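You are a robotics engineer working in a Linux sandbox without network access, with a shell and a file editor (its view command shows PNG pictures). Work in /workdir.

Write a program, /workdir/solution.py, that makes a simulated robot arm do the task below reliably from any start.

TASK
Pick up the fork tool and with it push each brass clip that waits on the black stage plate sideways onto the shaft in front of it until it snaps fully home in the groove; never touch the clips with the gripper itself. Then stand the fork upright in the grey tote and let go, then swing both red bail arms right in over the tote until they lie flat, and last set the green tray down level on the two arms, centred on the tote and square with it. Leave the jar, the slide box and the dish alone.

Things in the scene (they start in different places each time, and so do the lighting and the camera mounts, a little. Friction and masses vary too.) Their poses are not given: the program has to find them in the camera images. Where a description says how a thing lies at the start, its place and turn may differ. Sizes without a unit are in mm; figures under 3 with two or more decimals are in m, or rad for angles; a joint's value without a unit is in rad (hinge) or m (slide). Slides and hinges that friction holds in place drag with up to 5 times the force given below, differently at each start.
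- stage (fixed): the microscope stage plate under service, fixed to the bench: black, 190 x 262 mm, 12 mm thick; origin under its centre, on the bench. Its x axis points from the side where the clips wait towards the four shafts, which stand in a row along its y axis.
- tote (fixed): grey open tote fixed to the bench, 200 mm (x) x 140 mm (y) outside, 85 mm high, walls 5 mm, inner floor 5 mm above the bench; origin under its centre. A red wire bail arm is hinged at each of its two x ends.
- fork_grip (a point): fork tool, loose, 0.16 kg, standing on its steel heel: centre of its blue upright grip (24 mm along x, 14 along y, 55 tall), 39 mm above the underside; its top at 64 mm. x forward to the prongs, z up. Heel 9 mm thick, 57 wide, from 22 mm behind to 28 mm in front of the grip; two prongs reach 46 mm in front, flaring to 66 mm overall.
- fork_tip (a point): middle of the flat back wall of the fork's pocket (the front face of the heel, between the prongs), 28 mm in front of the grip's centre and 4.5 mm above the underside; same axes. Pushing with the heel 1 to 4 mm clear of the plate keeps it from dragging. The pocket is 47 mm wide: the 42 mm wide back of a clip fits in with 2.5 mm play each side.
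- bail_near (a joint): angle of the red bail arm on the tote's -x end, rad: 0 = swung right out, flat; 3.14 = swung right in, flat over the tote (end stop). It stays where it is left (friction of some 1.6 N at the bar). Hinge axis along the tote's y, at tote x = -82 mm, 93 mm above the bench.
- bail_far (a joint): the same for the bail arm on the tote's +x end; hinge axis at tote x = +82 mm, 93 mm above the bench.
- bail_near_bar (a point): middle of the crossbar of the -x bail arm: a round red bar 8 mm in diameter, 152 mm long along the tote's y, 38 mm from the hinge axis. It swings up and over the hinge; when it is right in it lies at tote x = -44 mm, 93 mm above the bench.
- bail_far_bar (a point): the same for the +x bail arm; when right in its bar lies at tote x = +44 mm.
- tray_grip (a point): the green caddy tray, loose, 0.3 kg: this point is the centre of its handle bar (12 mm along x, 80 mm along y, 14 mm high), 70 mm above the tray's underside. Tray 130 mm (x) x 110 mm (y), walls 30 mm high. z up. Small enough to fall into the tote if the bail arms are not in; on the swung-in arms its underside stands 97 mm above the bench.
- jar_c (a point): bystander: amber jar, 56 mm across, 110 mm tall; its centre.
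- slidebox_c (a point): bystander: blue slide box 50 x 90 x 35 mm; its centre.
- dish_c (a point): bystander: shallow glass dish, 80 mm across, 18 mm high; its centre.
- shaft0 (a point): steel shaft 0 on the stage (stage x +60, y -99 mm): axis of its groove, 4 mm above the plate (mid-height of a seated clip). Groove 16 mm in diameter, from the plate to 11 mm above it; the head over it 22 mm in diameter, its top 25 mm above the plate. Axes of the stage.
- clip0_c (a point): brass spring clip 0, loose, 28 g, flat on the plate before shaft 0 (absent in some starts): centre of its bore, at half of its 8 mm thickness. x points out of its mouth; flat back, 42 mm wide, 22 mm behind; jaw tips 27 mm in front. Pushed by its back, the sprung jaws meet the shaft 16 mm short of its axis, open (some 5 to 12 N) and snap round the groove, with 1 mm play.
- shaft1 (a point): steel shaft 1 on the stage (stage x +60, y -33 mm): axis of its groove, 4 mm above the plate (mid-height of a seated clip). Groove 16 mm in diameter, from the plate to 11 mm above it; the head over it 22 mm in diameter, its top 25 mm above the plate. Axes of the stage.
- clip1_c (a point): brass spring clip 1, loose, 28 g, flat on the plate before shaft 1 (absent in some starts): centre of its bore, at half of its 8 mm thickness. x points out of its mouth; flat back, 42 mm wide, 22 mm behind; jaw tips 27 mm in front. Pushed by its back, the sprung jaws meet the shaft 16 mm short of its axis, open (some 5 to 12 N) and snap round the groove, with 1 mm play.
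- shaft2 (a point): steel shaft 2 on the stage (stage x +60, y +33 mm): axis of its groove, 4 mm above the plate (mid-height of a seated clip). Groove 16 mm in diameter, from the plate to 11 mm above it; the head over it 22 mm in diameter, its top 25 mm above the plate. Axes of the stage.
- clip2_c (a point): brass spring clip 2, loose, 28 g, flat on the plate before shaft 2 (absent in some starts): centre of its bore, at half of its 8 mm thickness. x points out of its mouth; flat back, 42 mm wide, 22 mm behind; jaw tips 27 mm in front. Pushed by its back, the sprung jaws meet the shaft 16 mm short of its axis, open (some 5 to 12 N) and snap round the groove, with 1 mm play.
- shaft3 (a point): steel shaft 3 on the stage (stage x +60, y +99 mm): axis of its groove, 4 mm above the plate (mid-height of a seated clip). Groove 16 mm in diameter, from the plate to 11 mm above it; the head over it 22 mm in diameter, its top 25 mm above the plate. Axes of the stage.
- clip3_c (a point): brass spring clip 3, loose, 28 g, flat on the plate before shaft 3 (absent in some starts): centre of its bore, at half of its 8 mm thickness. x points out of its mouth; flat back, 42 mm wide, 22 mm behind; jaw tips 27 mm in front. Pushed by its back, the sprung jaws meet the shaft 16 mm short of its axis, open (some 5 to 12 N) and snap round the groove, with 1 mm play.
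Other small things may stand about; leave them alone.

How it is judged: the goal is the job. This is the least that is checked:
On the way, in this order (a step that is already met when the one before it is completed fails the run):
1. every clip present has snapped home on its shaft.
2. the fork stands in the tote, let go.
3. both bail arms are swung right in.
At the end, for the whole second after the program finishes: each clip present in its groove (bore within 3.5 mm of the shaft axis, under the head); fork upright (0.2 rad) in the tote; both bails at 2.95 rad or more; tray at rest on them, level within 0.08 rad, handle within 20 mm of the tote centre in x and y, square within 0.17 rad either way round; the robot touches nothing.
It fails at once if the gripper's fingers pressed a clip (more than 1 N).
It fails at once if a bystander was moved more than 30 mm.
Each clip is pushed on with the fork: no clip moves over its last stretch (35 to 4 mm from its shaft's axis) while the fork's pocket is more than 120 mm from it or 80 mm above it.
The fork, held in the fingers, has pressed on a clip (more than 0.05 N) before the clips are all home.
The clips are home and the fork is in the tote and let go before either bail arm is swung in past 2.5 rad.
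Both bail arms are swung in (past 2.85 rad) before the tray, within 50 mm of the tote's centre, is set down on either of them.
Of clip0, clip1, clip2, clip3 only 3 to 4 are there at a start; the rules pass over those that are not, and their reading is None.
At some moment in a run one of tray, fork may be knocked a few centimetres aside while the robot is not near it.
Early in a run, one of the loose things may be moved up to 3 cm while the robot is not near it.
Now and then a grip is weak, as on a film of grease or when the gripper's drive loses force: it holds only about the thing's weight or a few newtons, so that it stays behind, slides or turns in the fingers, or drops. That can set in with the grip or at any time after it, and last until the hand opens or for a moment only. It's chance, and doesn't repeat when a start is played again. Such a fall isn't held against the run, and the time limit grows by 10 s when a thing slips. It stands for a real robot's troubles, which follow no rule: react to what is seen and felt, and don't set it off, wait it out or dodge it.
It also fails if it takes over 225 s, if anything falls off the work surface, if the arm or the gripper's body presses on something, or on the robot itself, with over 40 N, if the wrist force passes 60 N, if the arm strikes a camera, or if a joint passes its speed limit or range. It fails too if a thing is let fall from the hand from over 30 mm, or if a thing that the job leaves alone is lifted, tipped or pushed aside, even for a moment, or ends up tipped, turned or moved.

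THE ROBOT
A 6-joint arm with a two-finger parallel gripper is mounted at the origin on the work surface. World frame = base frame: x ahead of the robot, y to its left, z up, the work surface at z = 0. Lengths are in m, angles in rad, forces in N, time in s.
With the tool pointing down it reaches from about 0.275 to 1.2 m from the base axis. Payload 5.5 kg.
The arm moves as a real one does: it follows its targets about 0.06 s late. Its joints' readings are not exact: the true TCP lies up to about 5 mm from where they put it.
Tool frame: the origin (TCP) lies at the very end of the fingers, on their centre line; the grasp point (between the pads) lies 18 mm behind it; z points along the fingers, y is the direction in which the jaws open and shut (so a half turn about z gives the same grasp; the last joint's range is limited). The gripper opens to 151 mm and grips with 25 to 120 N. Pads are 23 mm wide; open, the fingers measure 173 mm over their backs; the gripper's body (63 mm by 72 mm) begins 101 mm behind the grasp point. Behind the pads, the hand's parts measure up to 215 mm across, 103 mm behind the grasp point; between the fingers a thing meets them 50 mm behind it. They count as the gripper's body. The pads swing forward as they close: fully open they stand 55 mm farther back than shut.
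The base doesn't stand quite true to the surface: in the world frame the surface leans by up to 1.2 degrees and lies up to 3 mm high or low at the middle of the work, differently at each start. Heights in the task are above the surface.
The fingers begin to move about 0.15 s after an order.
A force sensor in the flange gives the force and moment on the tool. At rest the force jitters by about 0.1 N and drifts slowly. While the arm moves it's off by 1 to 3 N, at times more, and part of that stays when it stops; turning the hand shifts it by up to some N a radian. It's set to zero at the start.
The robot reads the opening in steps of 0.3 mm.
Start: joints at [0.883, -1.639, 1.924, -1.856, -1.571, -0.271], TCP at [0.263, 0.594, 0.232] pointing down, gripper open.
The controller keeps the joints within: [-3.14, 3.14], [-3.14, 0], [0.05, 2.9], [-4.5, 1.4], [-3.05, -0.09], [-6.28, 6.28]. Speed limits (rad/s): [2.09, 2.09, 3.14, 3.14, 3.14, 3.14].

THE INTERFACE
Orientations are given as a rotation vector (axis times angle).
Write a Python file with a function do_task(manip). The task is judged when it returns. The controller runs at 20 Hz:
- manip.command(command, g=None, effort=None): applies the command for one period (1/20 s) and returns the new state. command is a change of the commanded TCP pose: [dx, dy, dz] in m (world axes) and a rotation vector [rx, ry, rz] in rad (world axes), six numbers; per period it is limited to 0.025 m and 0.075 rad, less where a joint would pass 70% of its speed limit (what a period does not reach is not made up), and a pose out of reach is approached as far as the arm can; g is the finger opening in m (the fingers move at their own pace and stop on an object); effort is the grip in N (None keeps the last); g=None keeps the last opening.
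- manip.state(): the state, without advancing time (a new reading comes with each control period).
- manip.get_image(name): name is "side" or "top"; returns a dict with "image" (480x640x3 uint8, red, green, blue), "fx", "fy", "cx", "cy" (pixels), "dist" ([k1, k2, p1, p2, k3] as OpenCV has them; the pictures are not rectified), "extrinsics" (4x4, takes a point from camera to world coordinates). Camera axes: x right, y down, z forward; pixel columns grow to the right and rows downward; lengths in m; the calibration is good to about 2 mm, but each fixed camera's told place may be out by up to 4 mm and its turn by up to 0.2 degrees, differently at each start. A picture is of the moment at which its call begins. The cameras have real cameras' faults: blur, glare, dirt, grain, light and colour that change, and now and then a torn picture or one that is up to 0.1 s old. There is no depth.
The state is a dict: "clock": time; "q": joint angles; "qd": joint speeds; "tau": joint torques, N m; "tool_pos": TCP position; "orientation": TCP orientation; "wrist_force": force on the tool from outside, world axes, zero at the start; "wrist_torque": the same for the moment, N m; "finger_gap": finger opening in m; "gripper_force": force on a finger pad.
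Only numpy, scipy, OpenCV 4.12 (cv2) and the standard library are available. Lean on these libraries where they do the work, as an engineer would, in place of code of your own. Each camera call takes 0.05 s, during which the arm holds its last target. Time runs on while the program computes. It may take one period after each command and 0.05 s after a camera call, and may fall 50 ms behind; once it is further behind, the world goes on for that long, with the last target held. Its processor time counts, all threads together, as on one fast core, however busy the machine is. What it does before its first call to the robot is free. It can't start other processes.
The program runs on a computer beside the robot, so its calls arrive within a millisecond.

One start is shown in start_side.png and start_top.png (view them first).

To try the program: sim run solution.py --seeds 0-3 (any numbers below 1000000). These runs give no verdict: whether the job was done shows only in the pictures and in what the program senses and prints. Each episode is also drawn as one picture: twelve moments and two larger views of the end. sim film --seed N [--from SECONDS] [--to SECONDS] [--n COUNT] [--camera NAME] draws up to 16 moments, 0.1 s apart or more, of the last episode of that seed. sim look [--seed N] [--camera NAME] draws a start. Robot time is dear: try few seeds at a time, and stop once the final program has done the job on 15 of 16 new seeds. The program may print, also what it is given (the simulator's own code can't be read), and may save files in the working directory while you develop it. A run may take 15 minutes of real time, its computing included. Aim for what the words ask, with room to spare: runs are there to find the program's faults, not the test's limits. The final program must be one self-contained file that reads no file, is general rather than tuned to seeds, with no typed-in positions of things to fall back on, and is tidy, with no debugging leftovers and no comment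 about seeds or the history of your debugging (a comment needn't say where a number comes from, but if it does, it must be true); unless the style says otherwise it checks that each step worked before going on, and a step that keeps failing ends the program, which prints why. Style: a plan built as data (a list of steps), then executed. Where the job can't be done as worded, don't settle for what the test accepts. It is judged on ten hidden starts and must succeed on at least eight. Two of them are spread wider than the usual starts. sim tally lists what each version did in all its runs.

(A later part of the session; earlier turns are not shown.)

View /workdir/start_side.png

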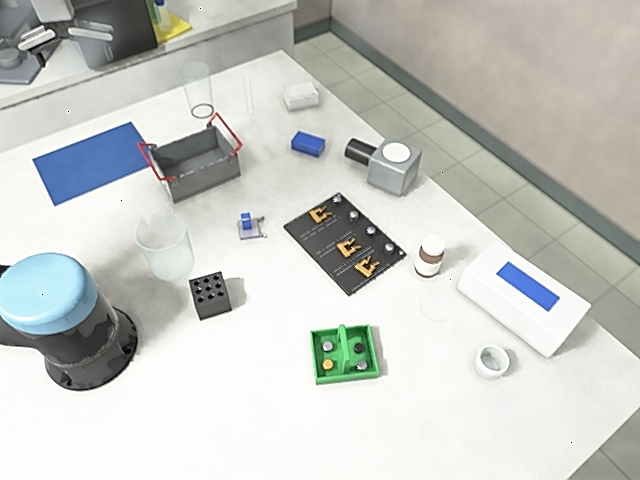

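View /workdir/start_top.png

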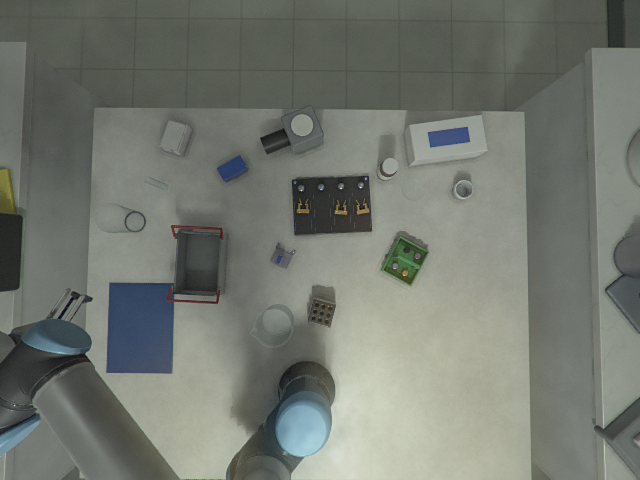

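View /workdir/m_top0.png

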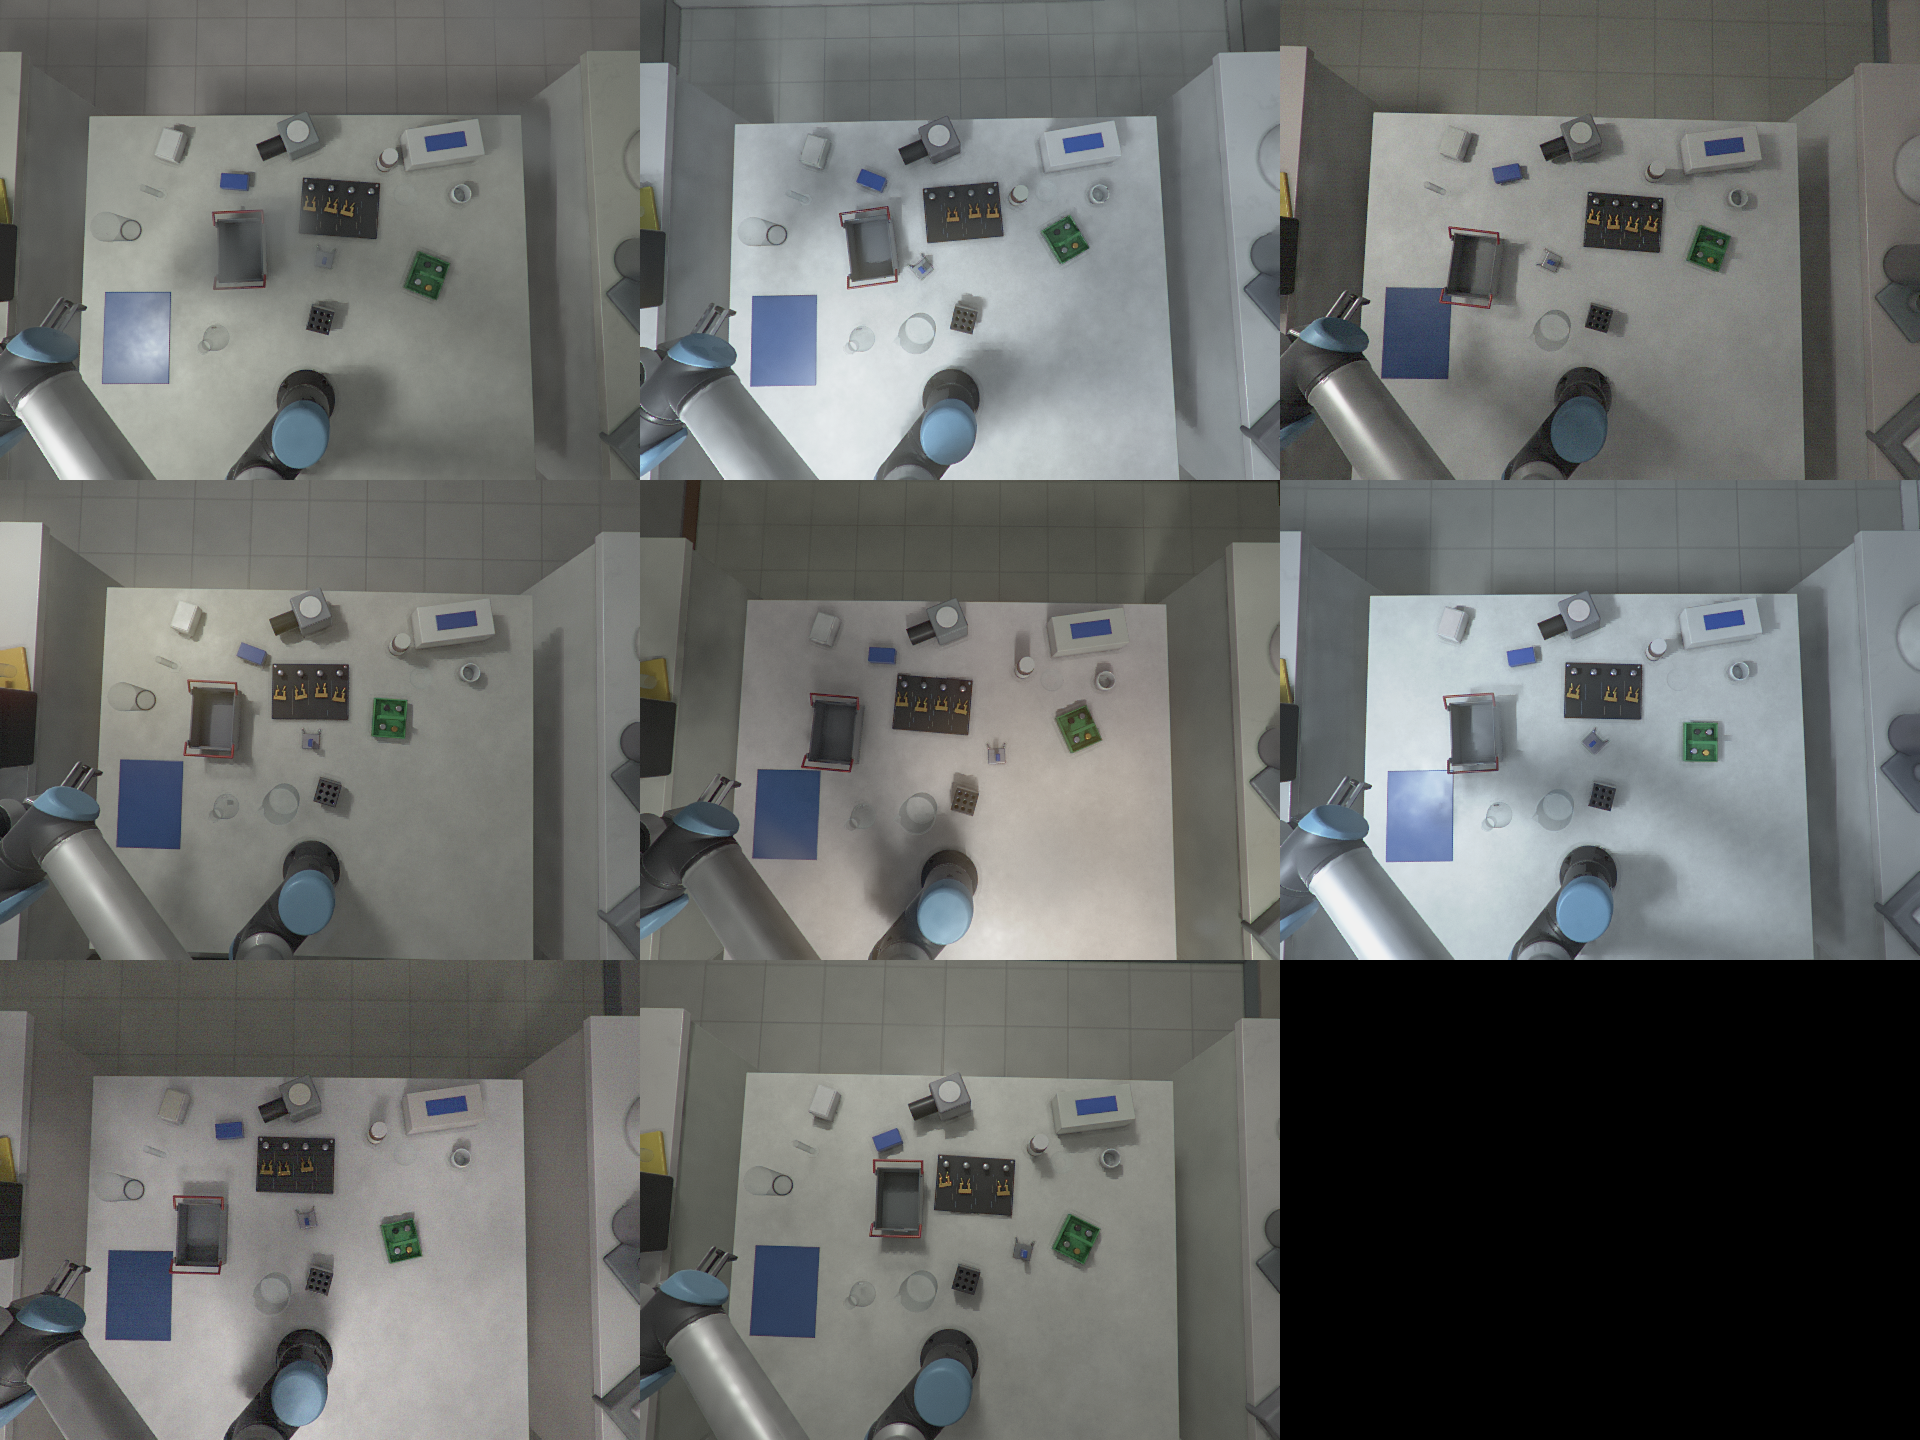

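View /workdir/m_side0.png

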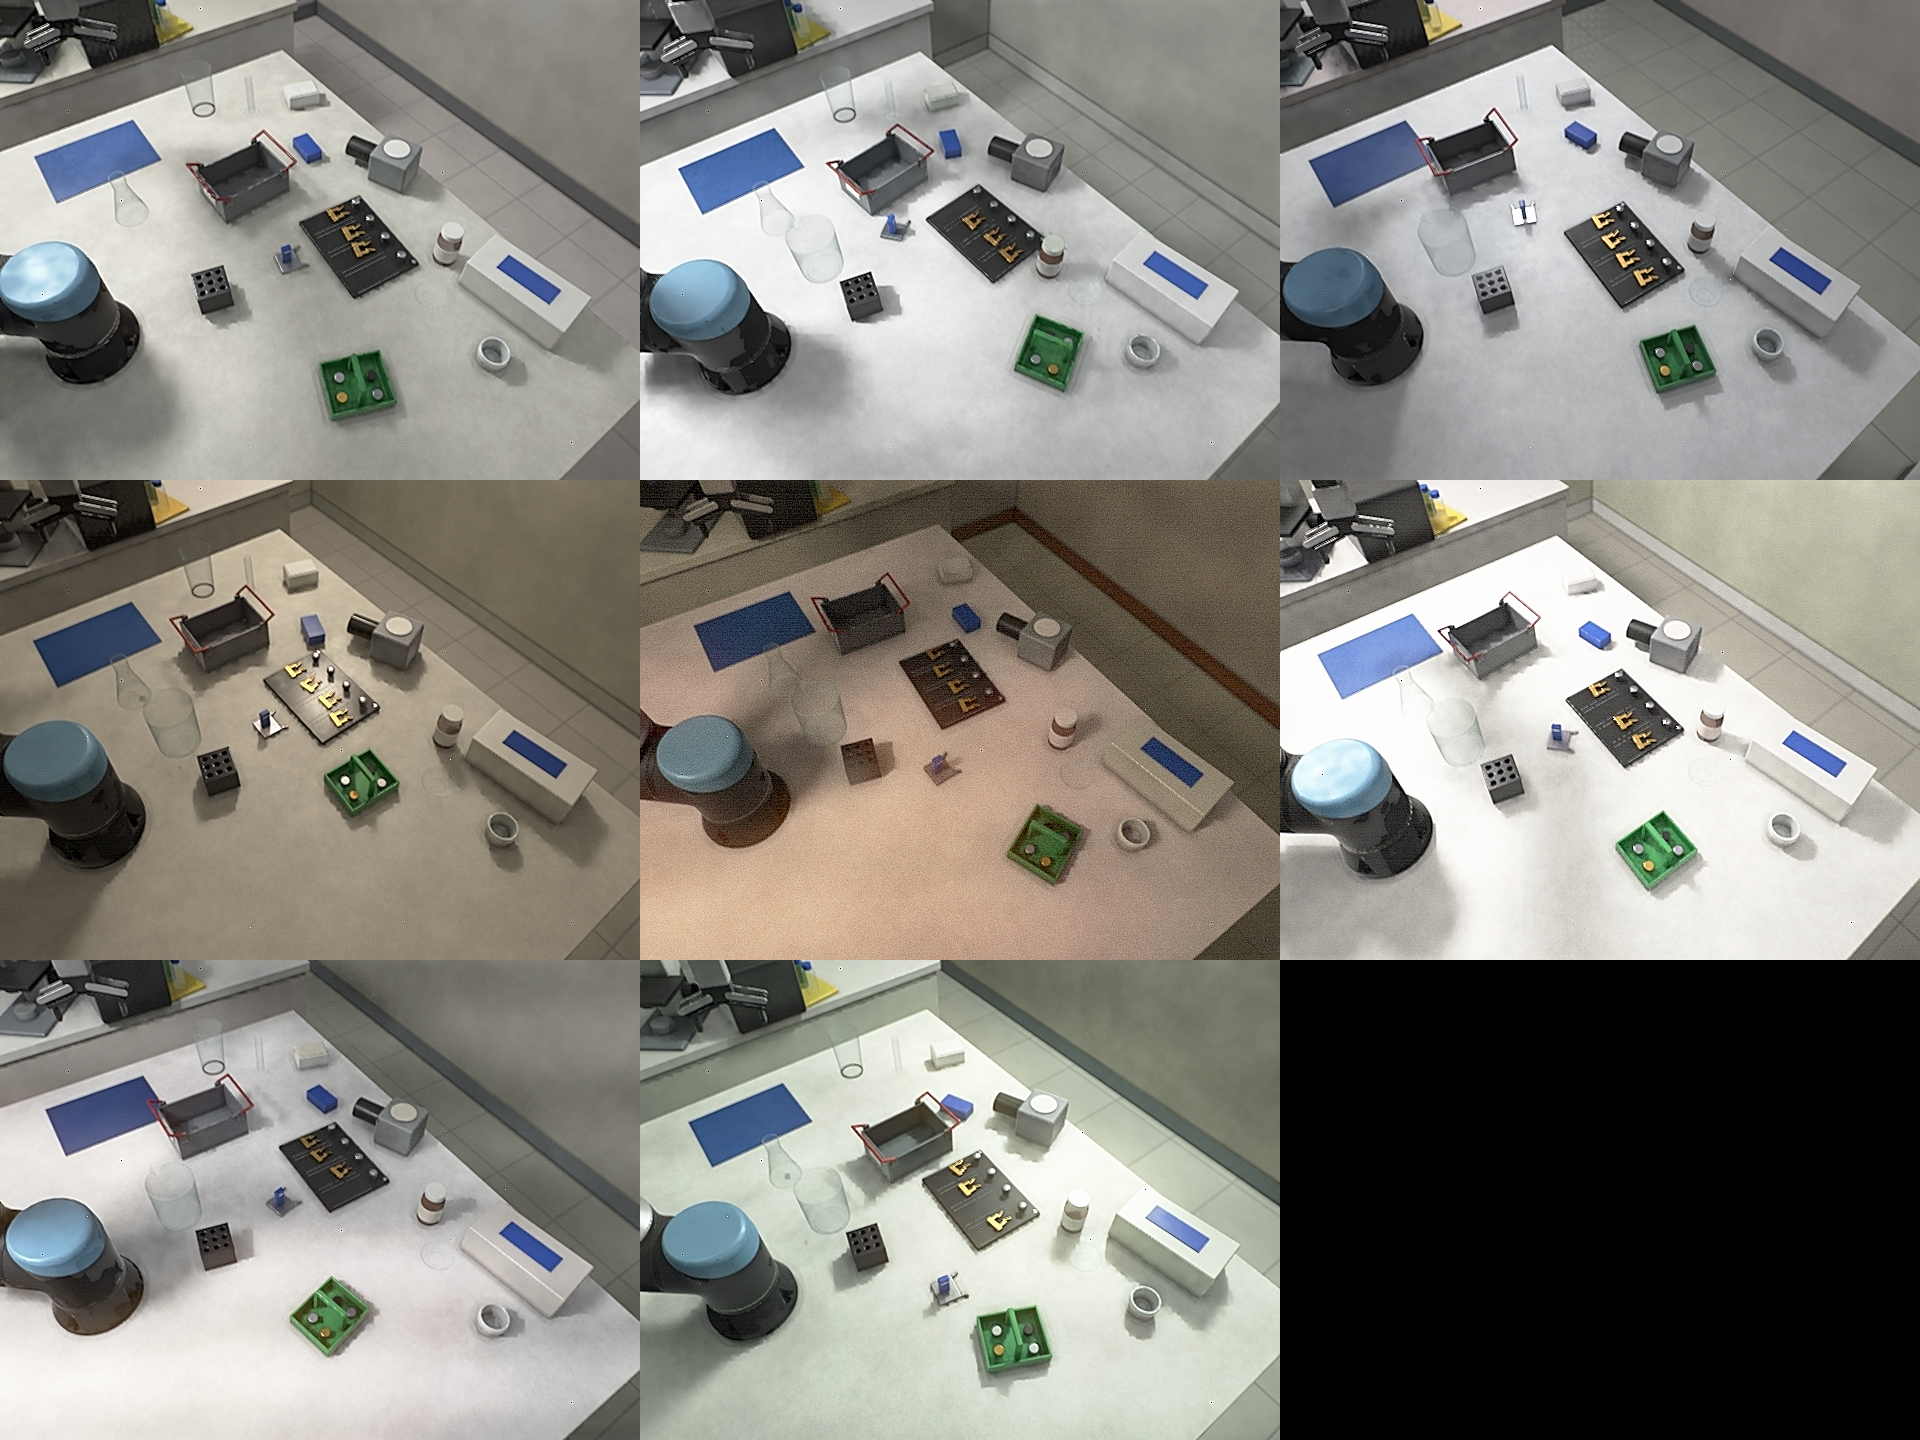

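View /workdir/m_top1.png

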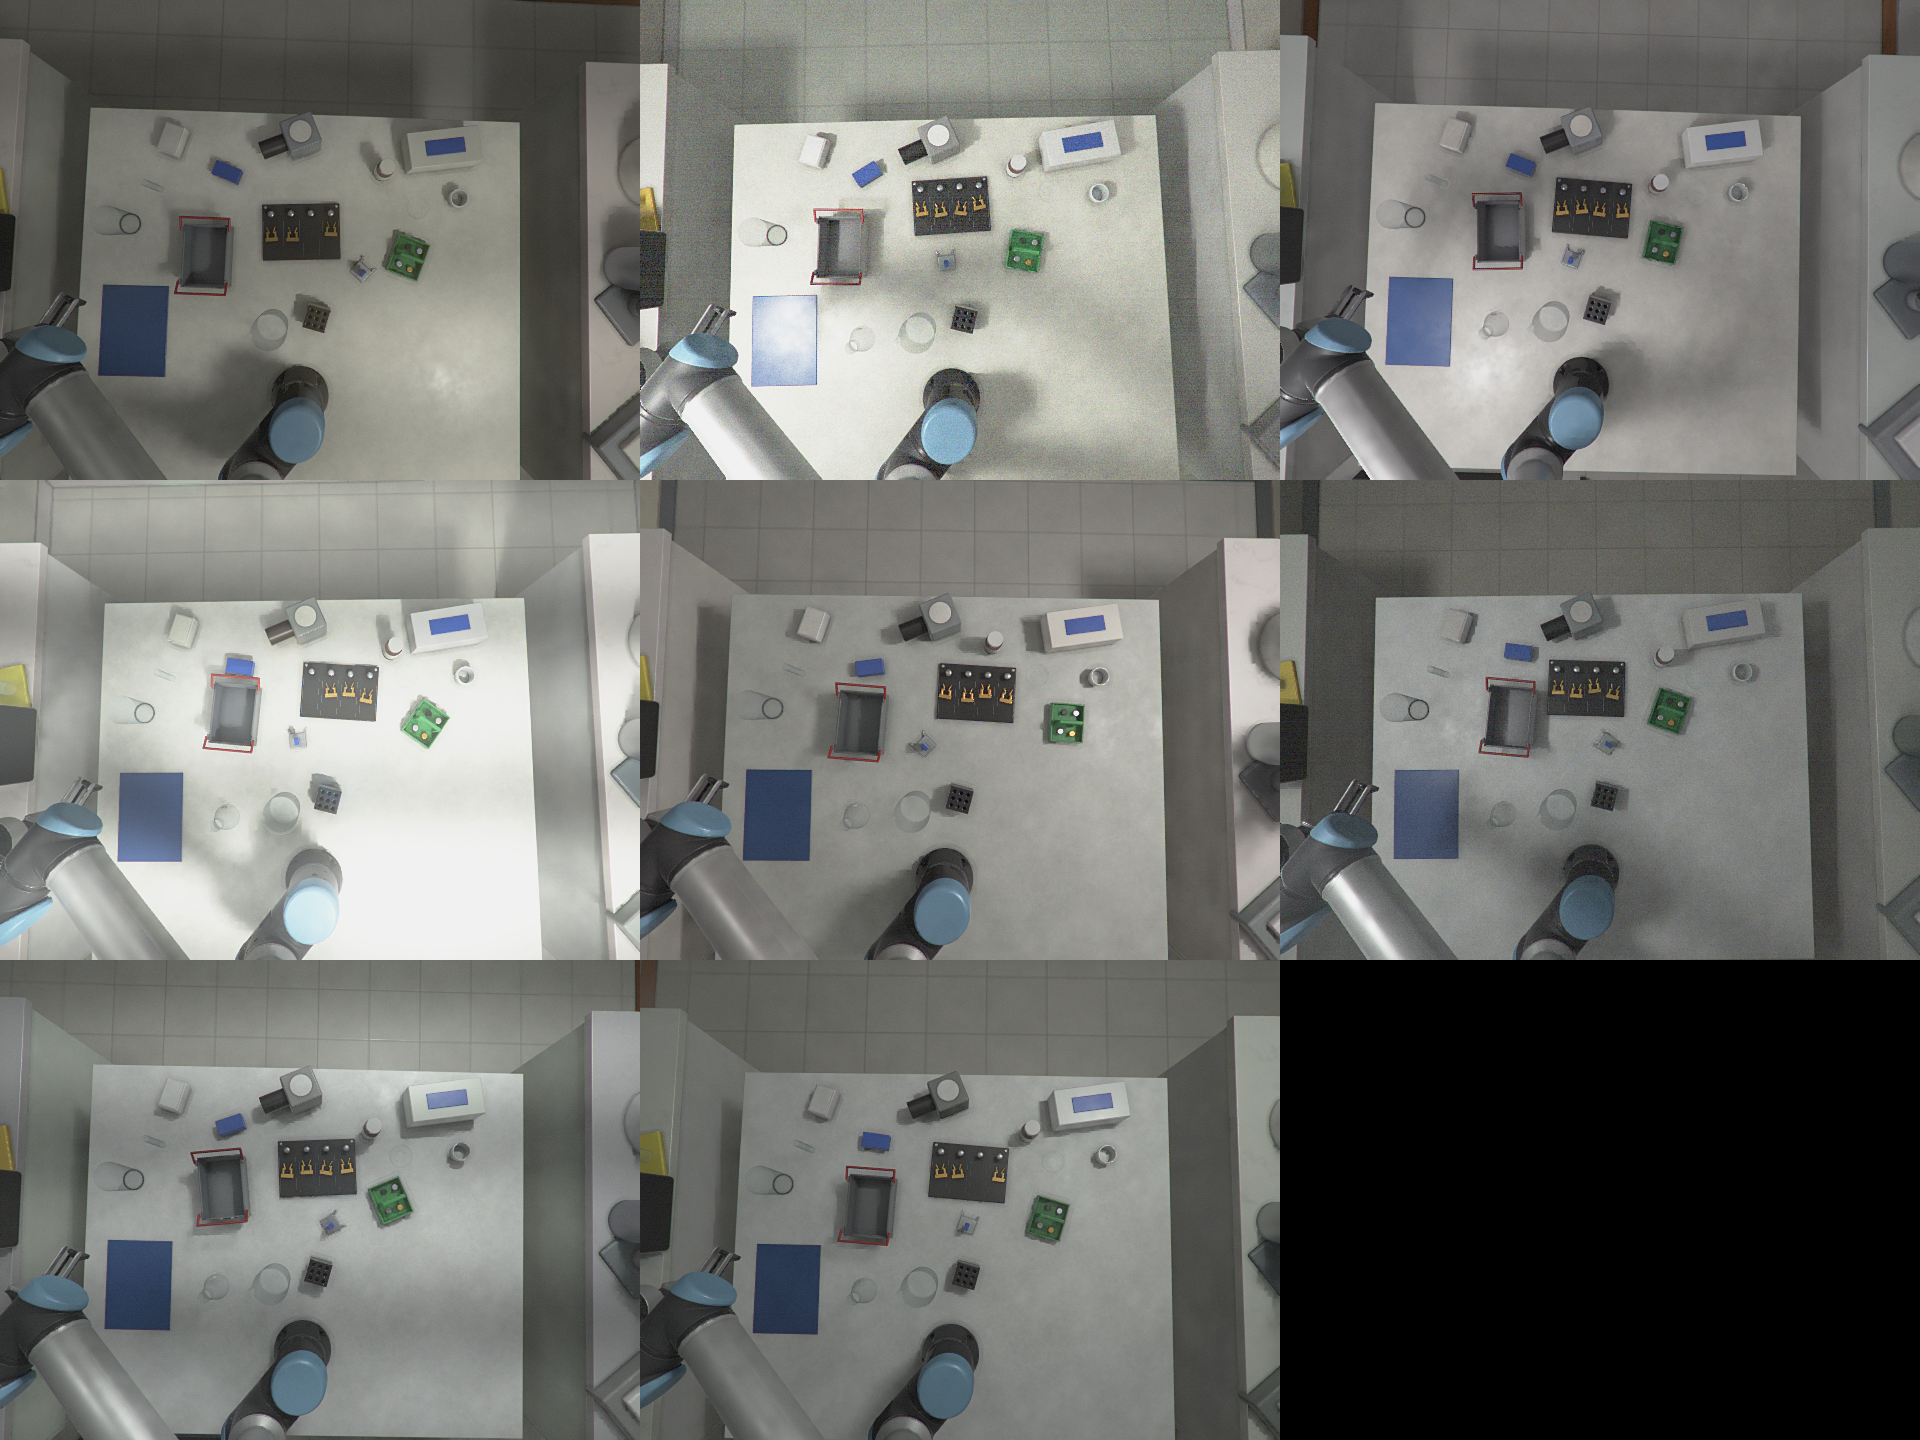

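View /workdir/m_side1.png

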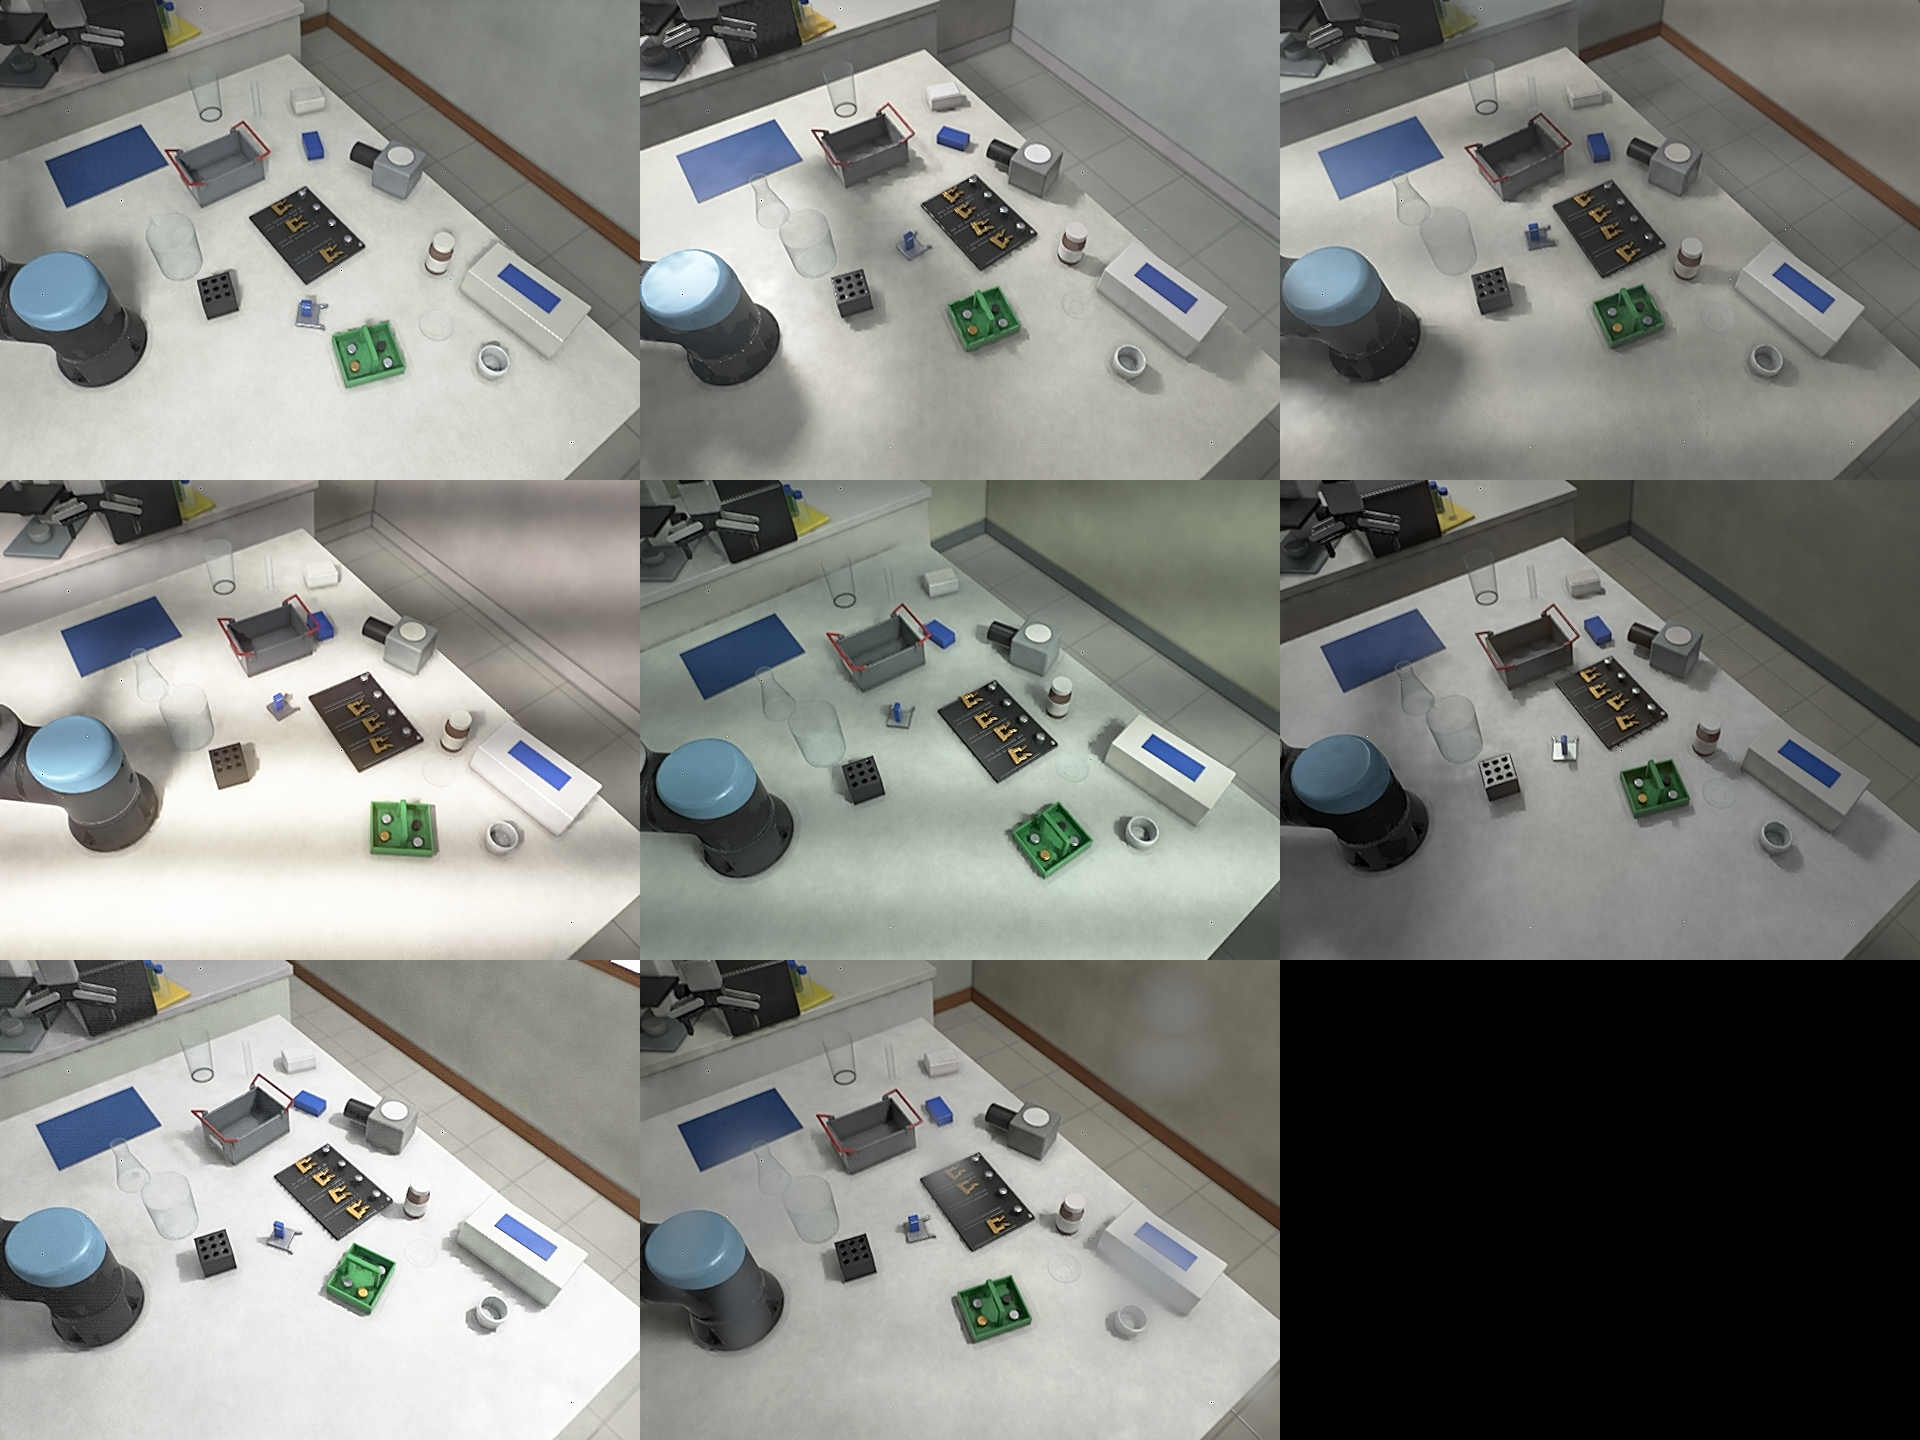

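```bash
cd /workdir; cat > zoom.py <<'E'
import pickle,cv2,numpy as np
def load(s): return pickle.load(open('data/s%d.pkl'%s,'rb'))
def avg(d,c): return np.mean([x['image'] for x in d[c]],0).astype(np.uint8)[:,:,::-1]
def crop(im,x,y,w,h,k): return cv2.resize(im[y-h//2:y+h//2,x-w//2:x+w//2],None,fx=k,fy=k,interpolation=cv2.INTER_CUBIC)
if __name__=='__main__':
    d=load(12); e=load(14)
    a=np.hstack([crop(avg(d,'side'),360,250,150,120,6),crop(avg(d,'top'),335,212,100,80,9)])
    b=np.hstack([crop(avg(e,'side'),320,240,150,120,6),crop(avg(e,'top'),320,230,100,80,9)])
    cv2.imwrite('z.png',np.vstack([a,b]))
    a=np.hstack([crop(avg(d,'side'),240,165,150,120,6),crop(avg(d,'top'),220,242,120,96,7.5)])
    b=np.hstack([crop(avg(d,'side'),410,360,150,120,6),crop(avg(d,'top'),425,242,100,80,9)])
    cv2.imwrite('z2.png',np.vstack([a,b]))
    P=[(289,259,325,257),(255,228,282,266),(243,212,269,260),(268,244,311,260),(301,288,356,273),(279,258,315,261),(282,241,306,258),(307,327,383,290),(310,312,362,268),(272,243,306,261),(259,236,293,257),(282,225,297,258),(259,236,284,263),(284,268,327,263),(283,276,331,262),(277,268,327,262)]
    r=[]
    for s,p in enumerate(P):
        d=load(s); r.append(np.hstack([crop(avg(d,'side'),p[0],p[1],48,48,5),crop(avg(d,'top'),p[2],p[3],30,30,8)]))
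    cv2.imwrite('z3.png',np.vstack([np.hstack(r[4*i:4*i+4]) for i in range(4)]))
E
python3 zoom.py
```

View /workdir/z.png

View /workdir/z2.png

View /workdir/z3.png

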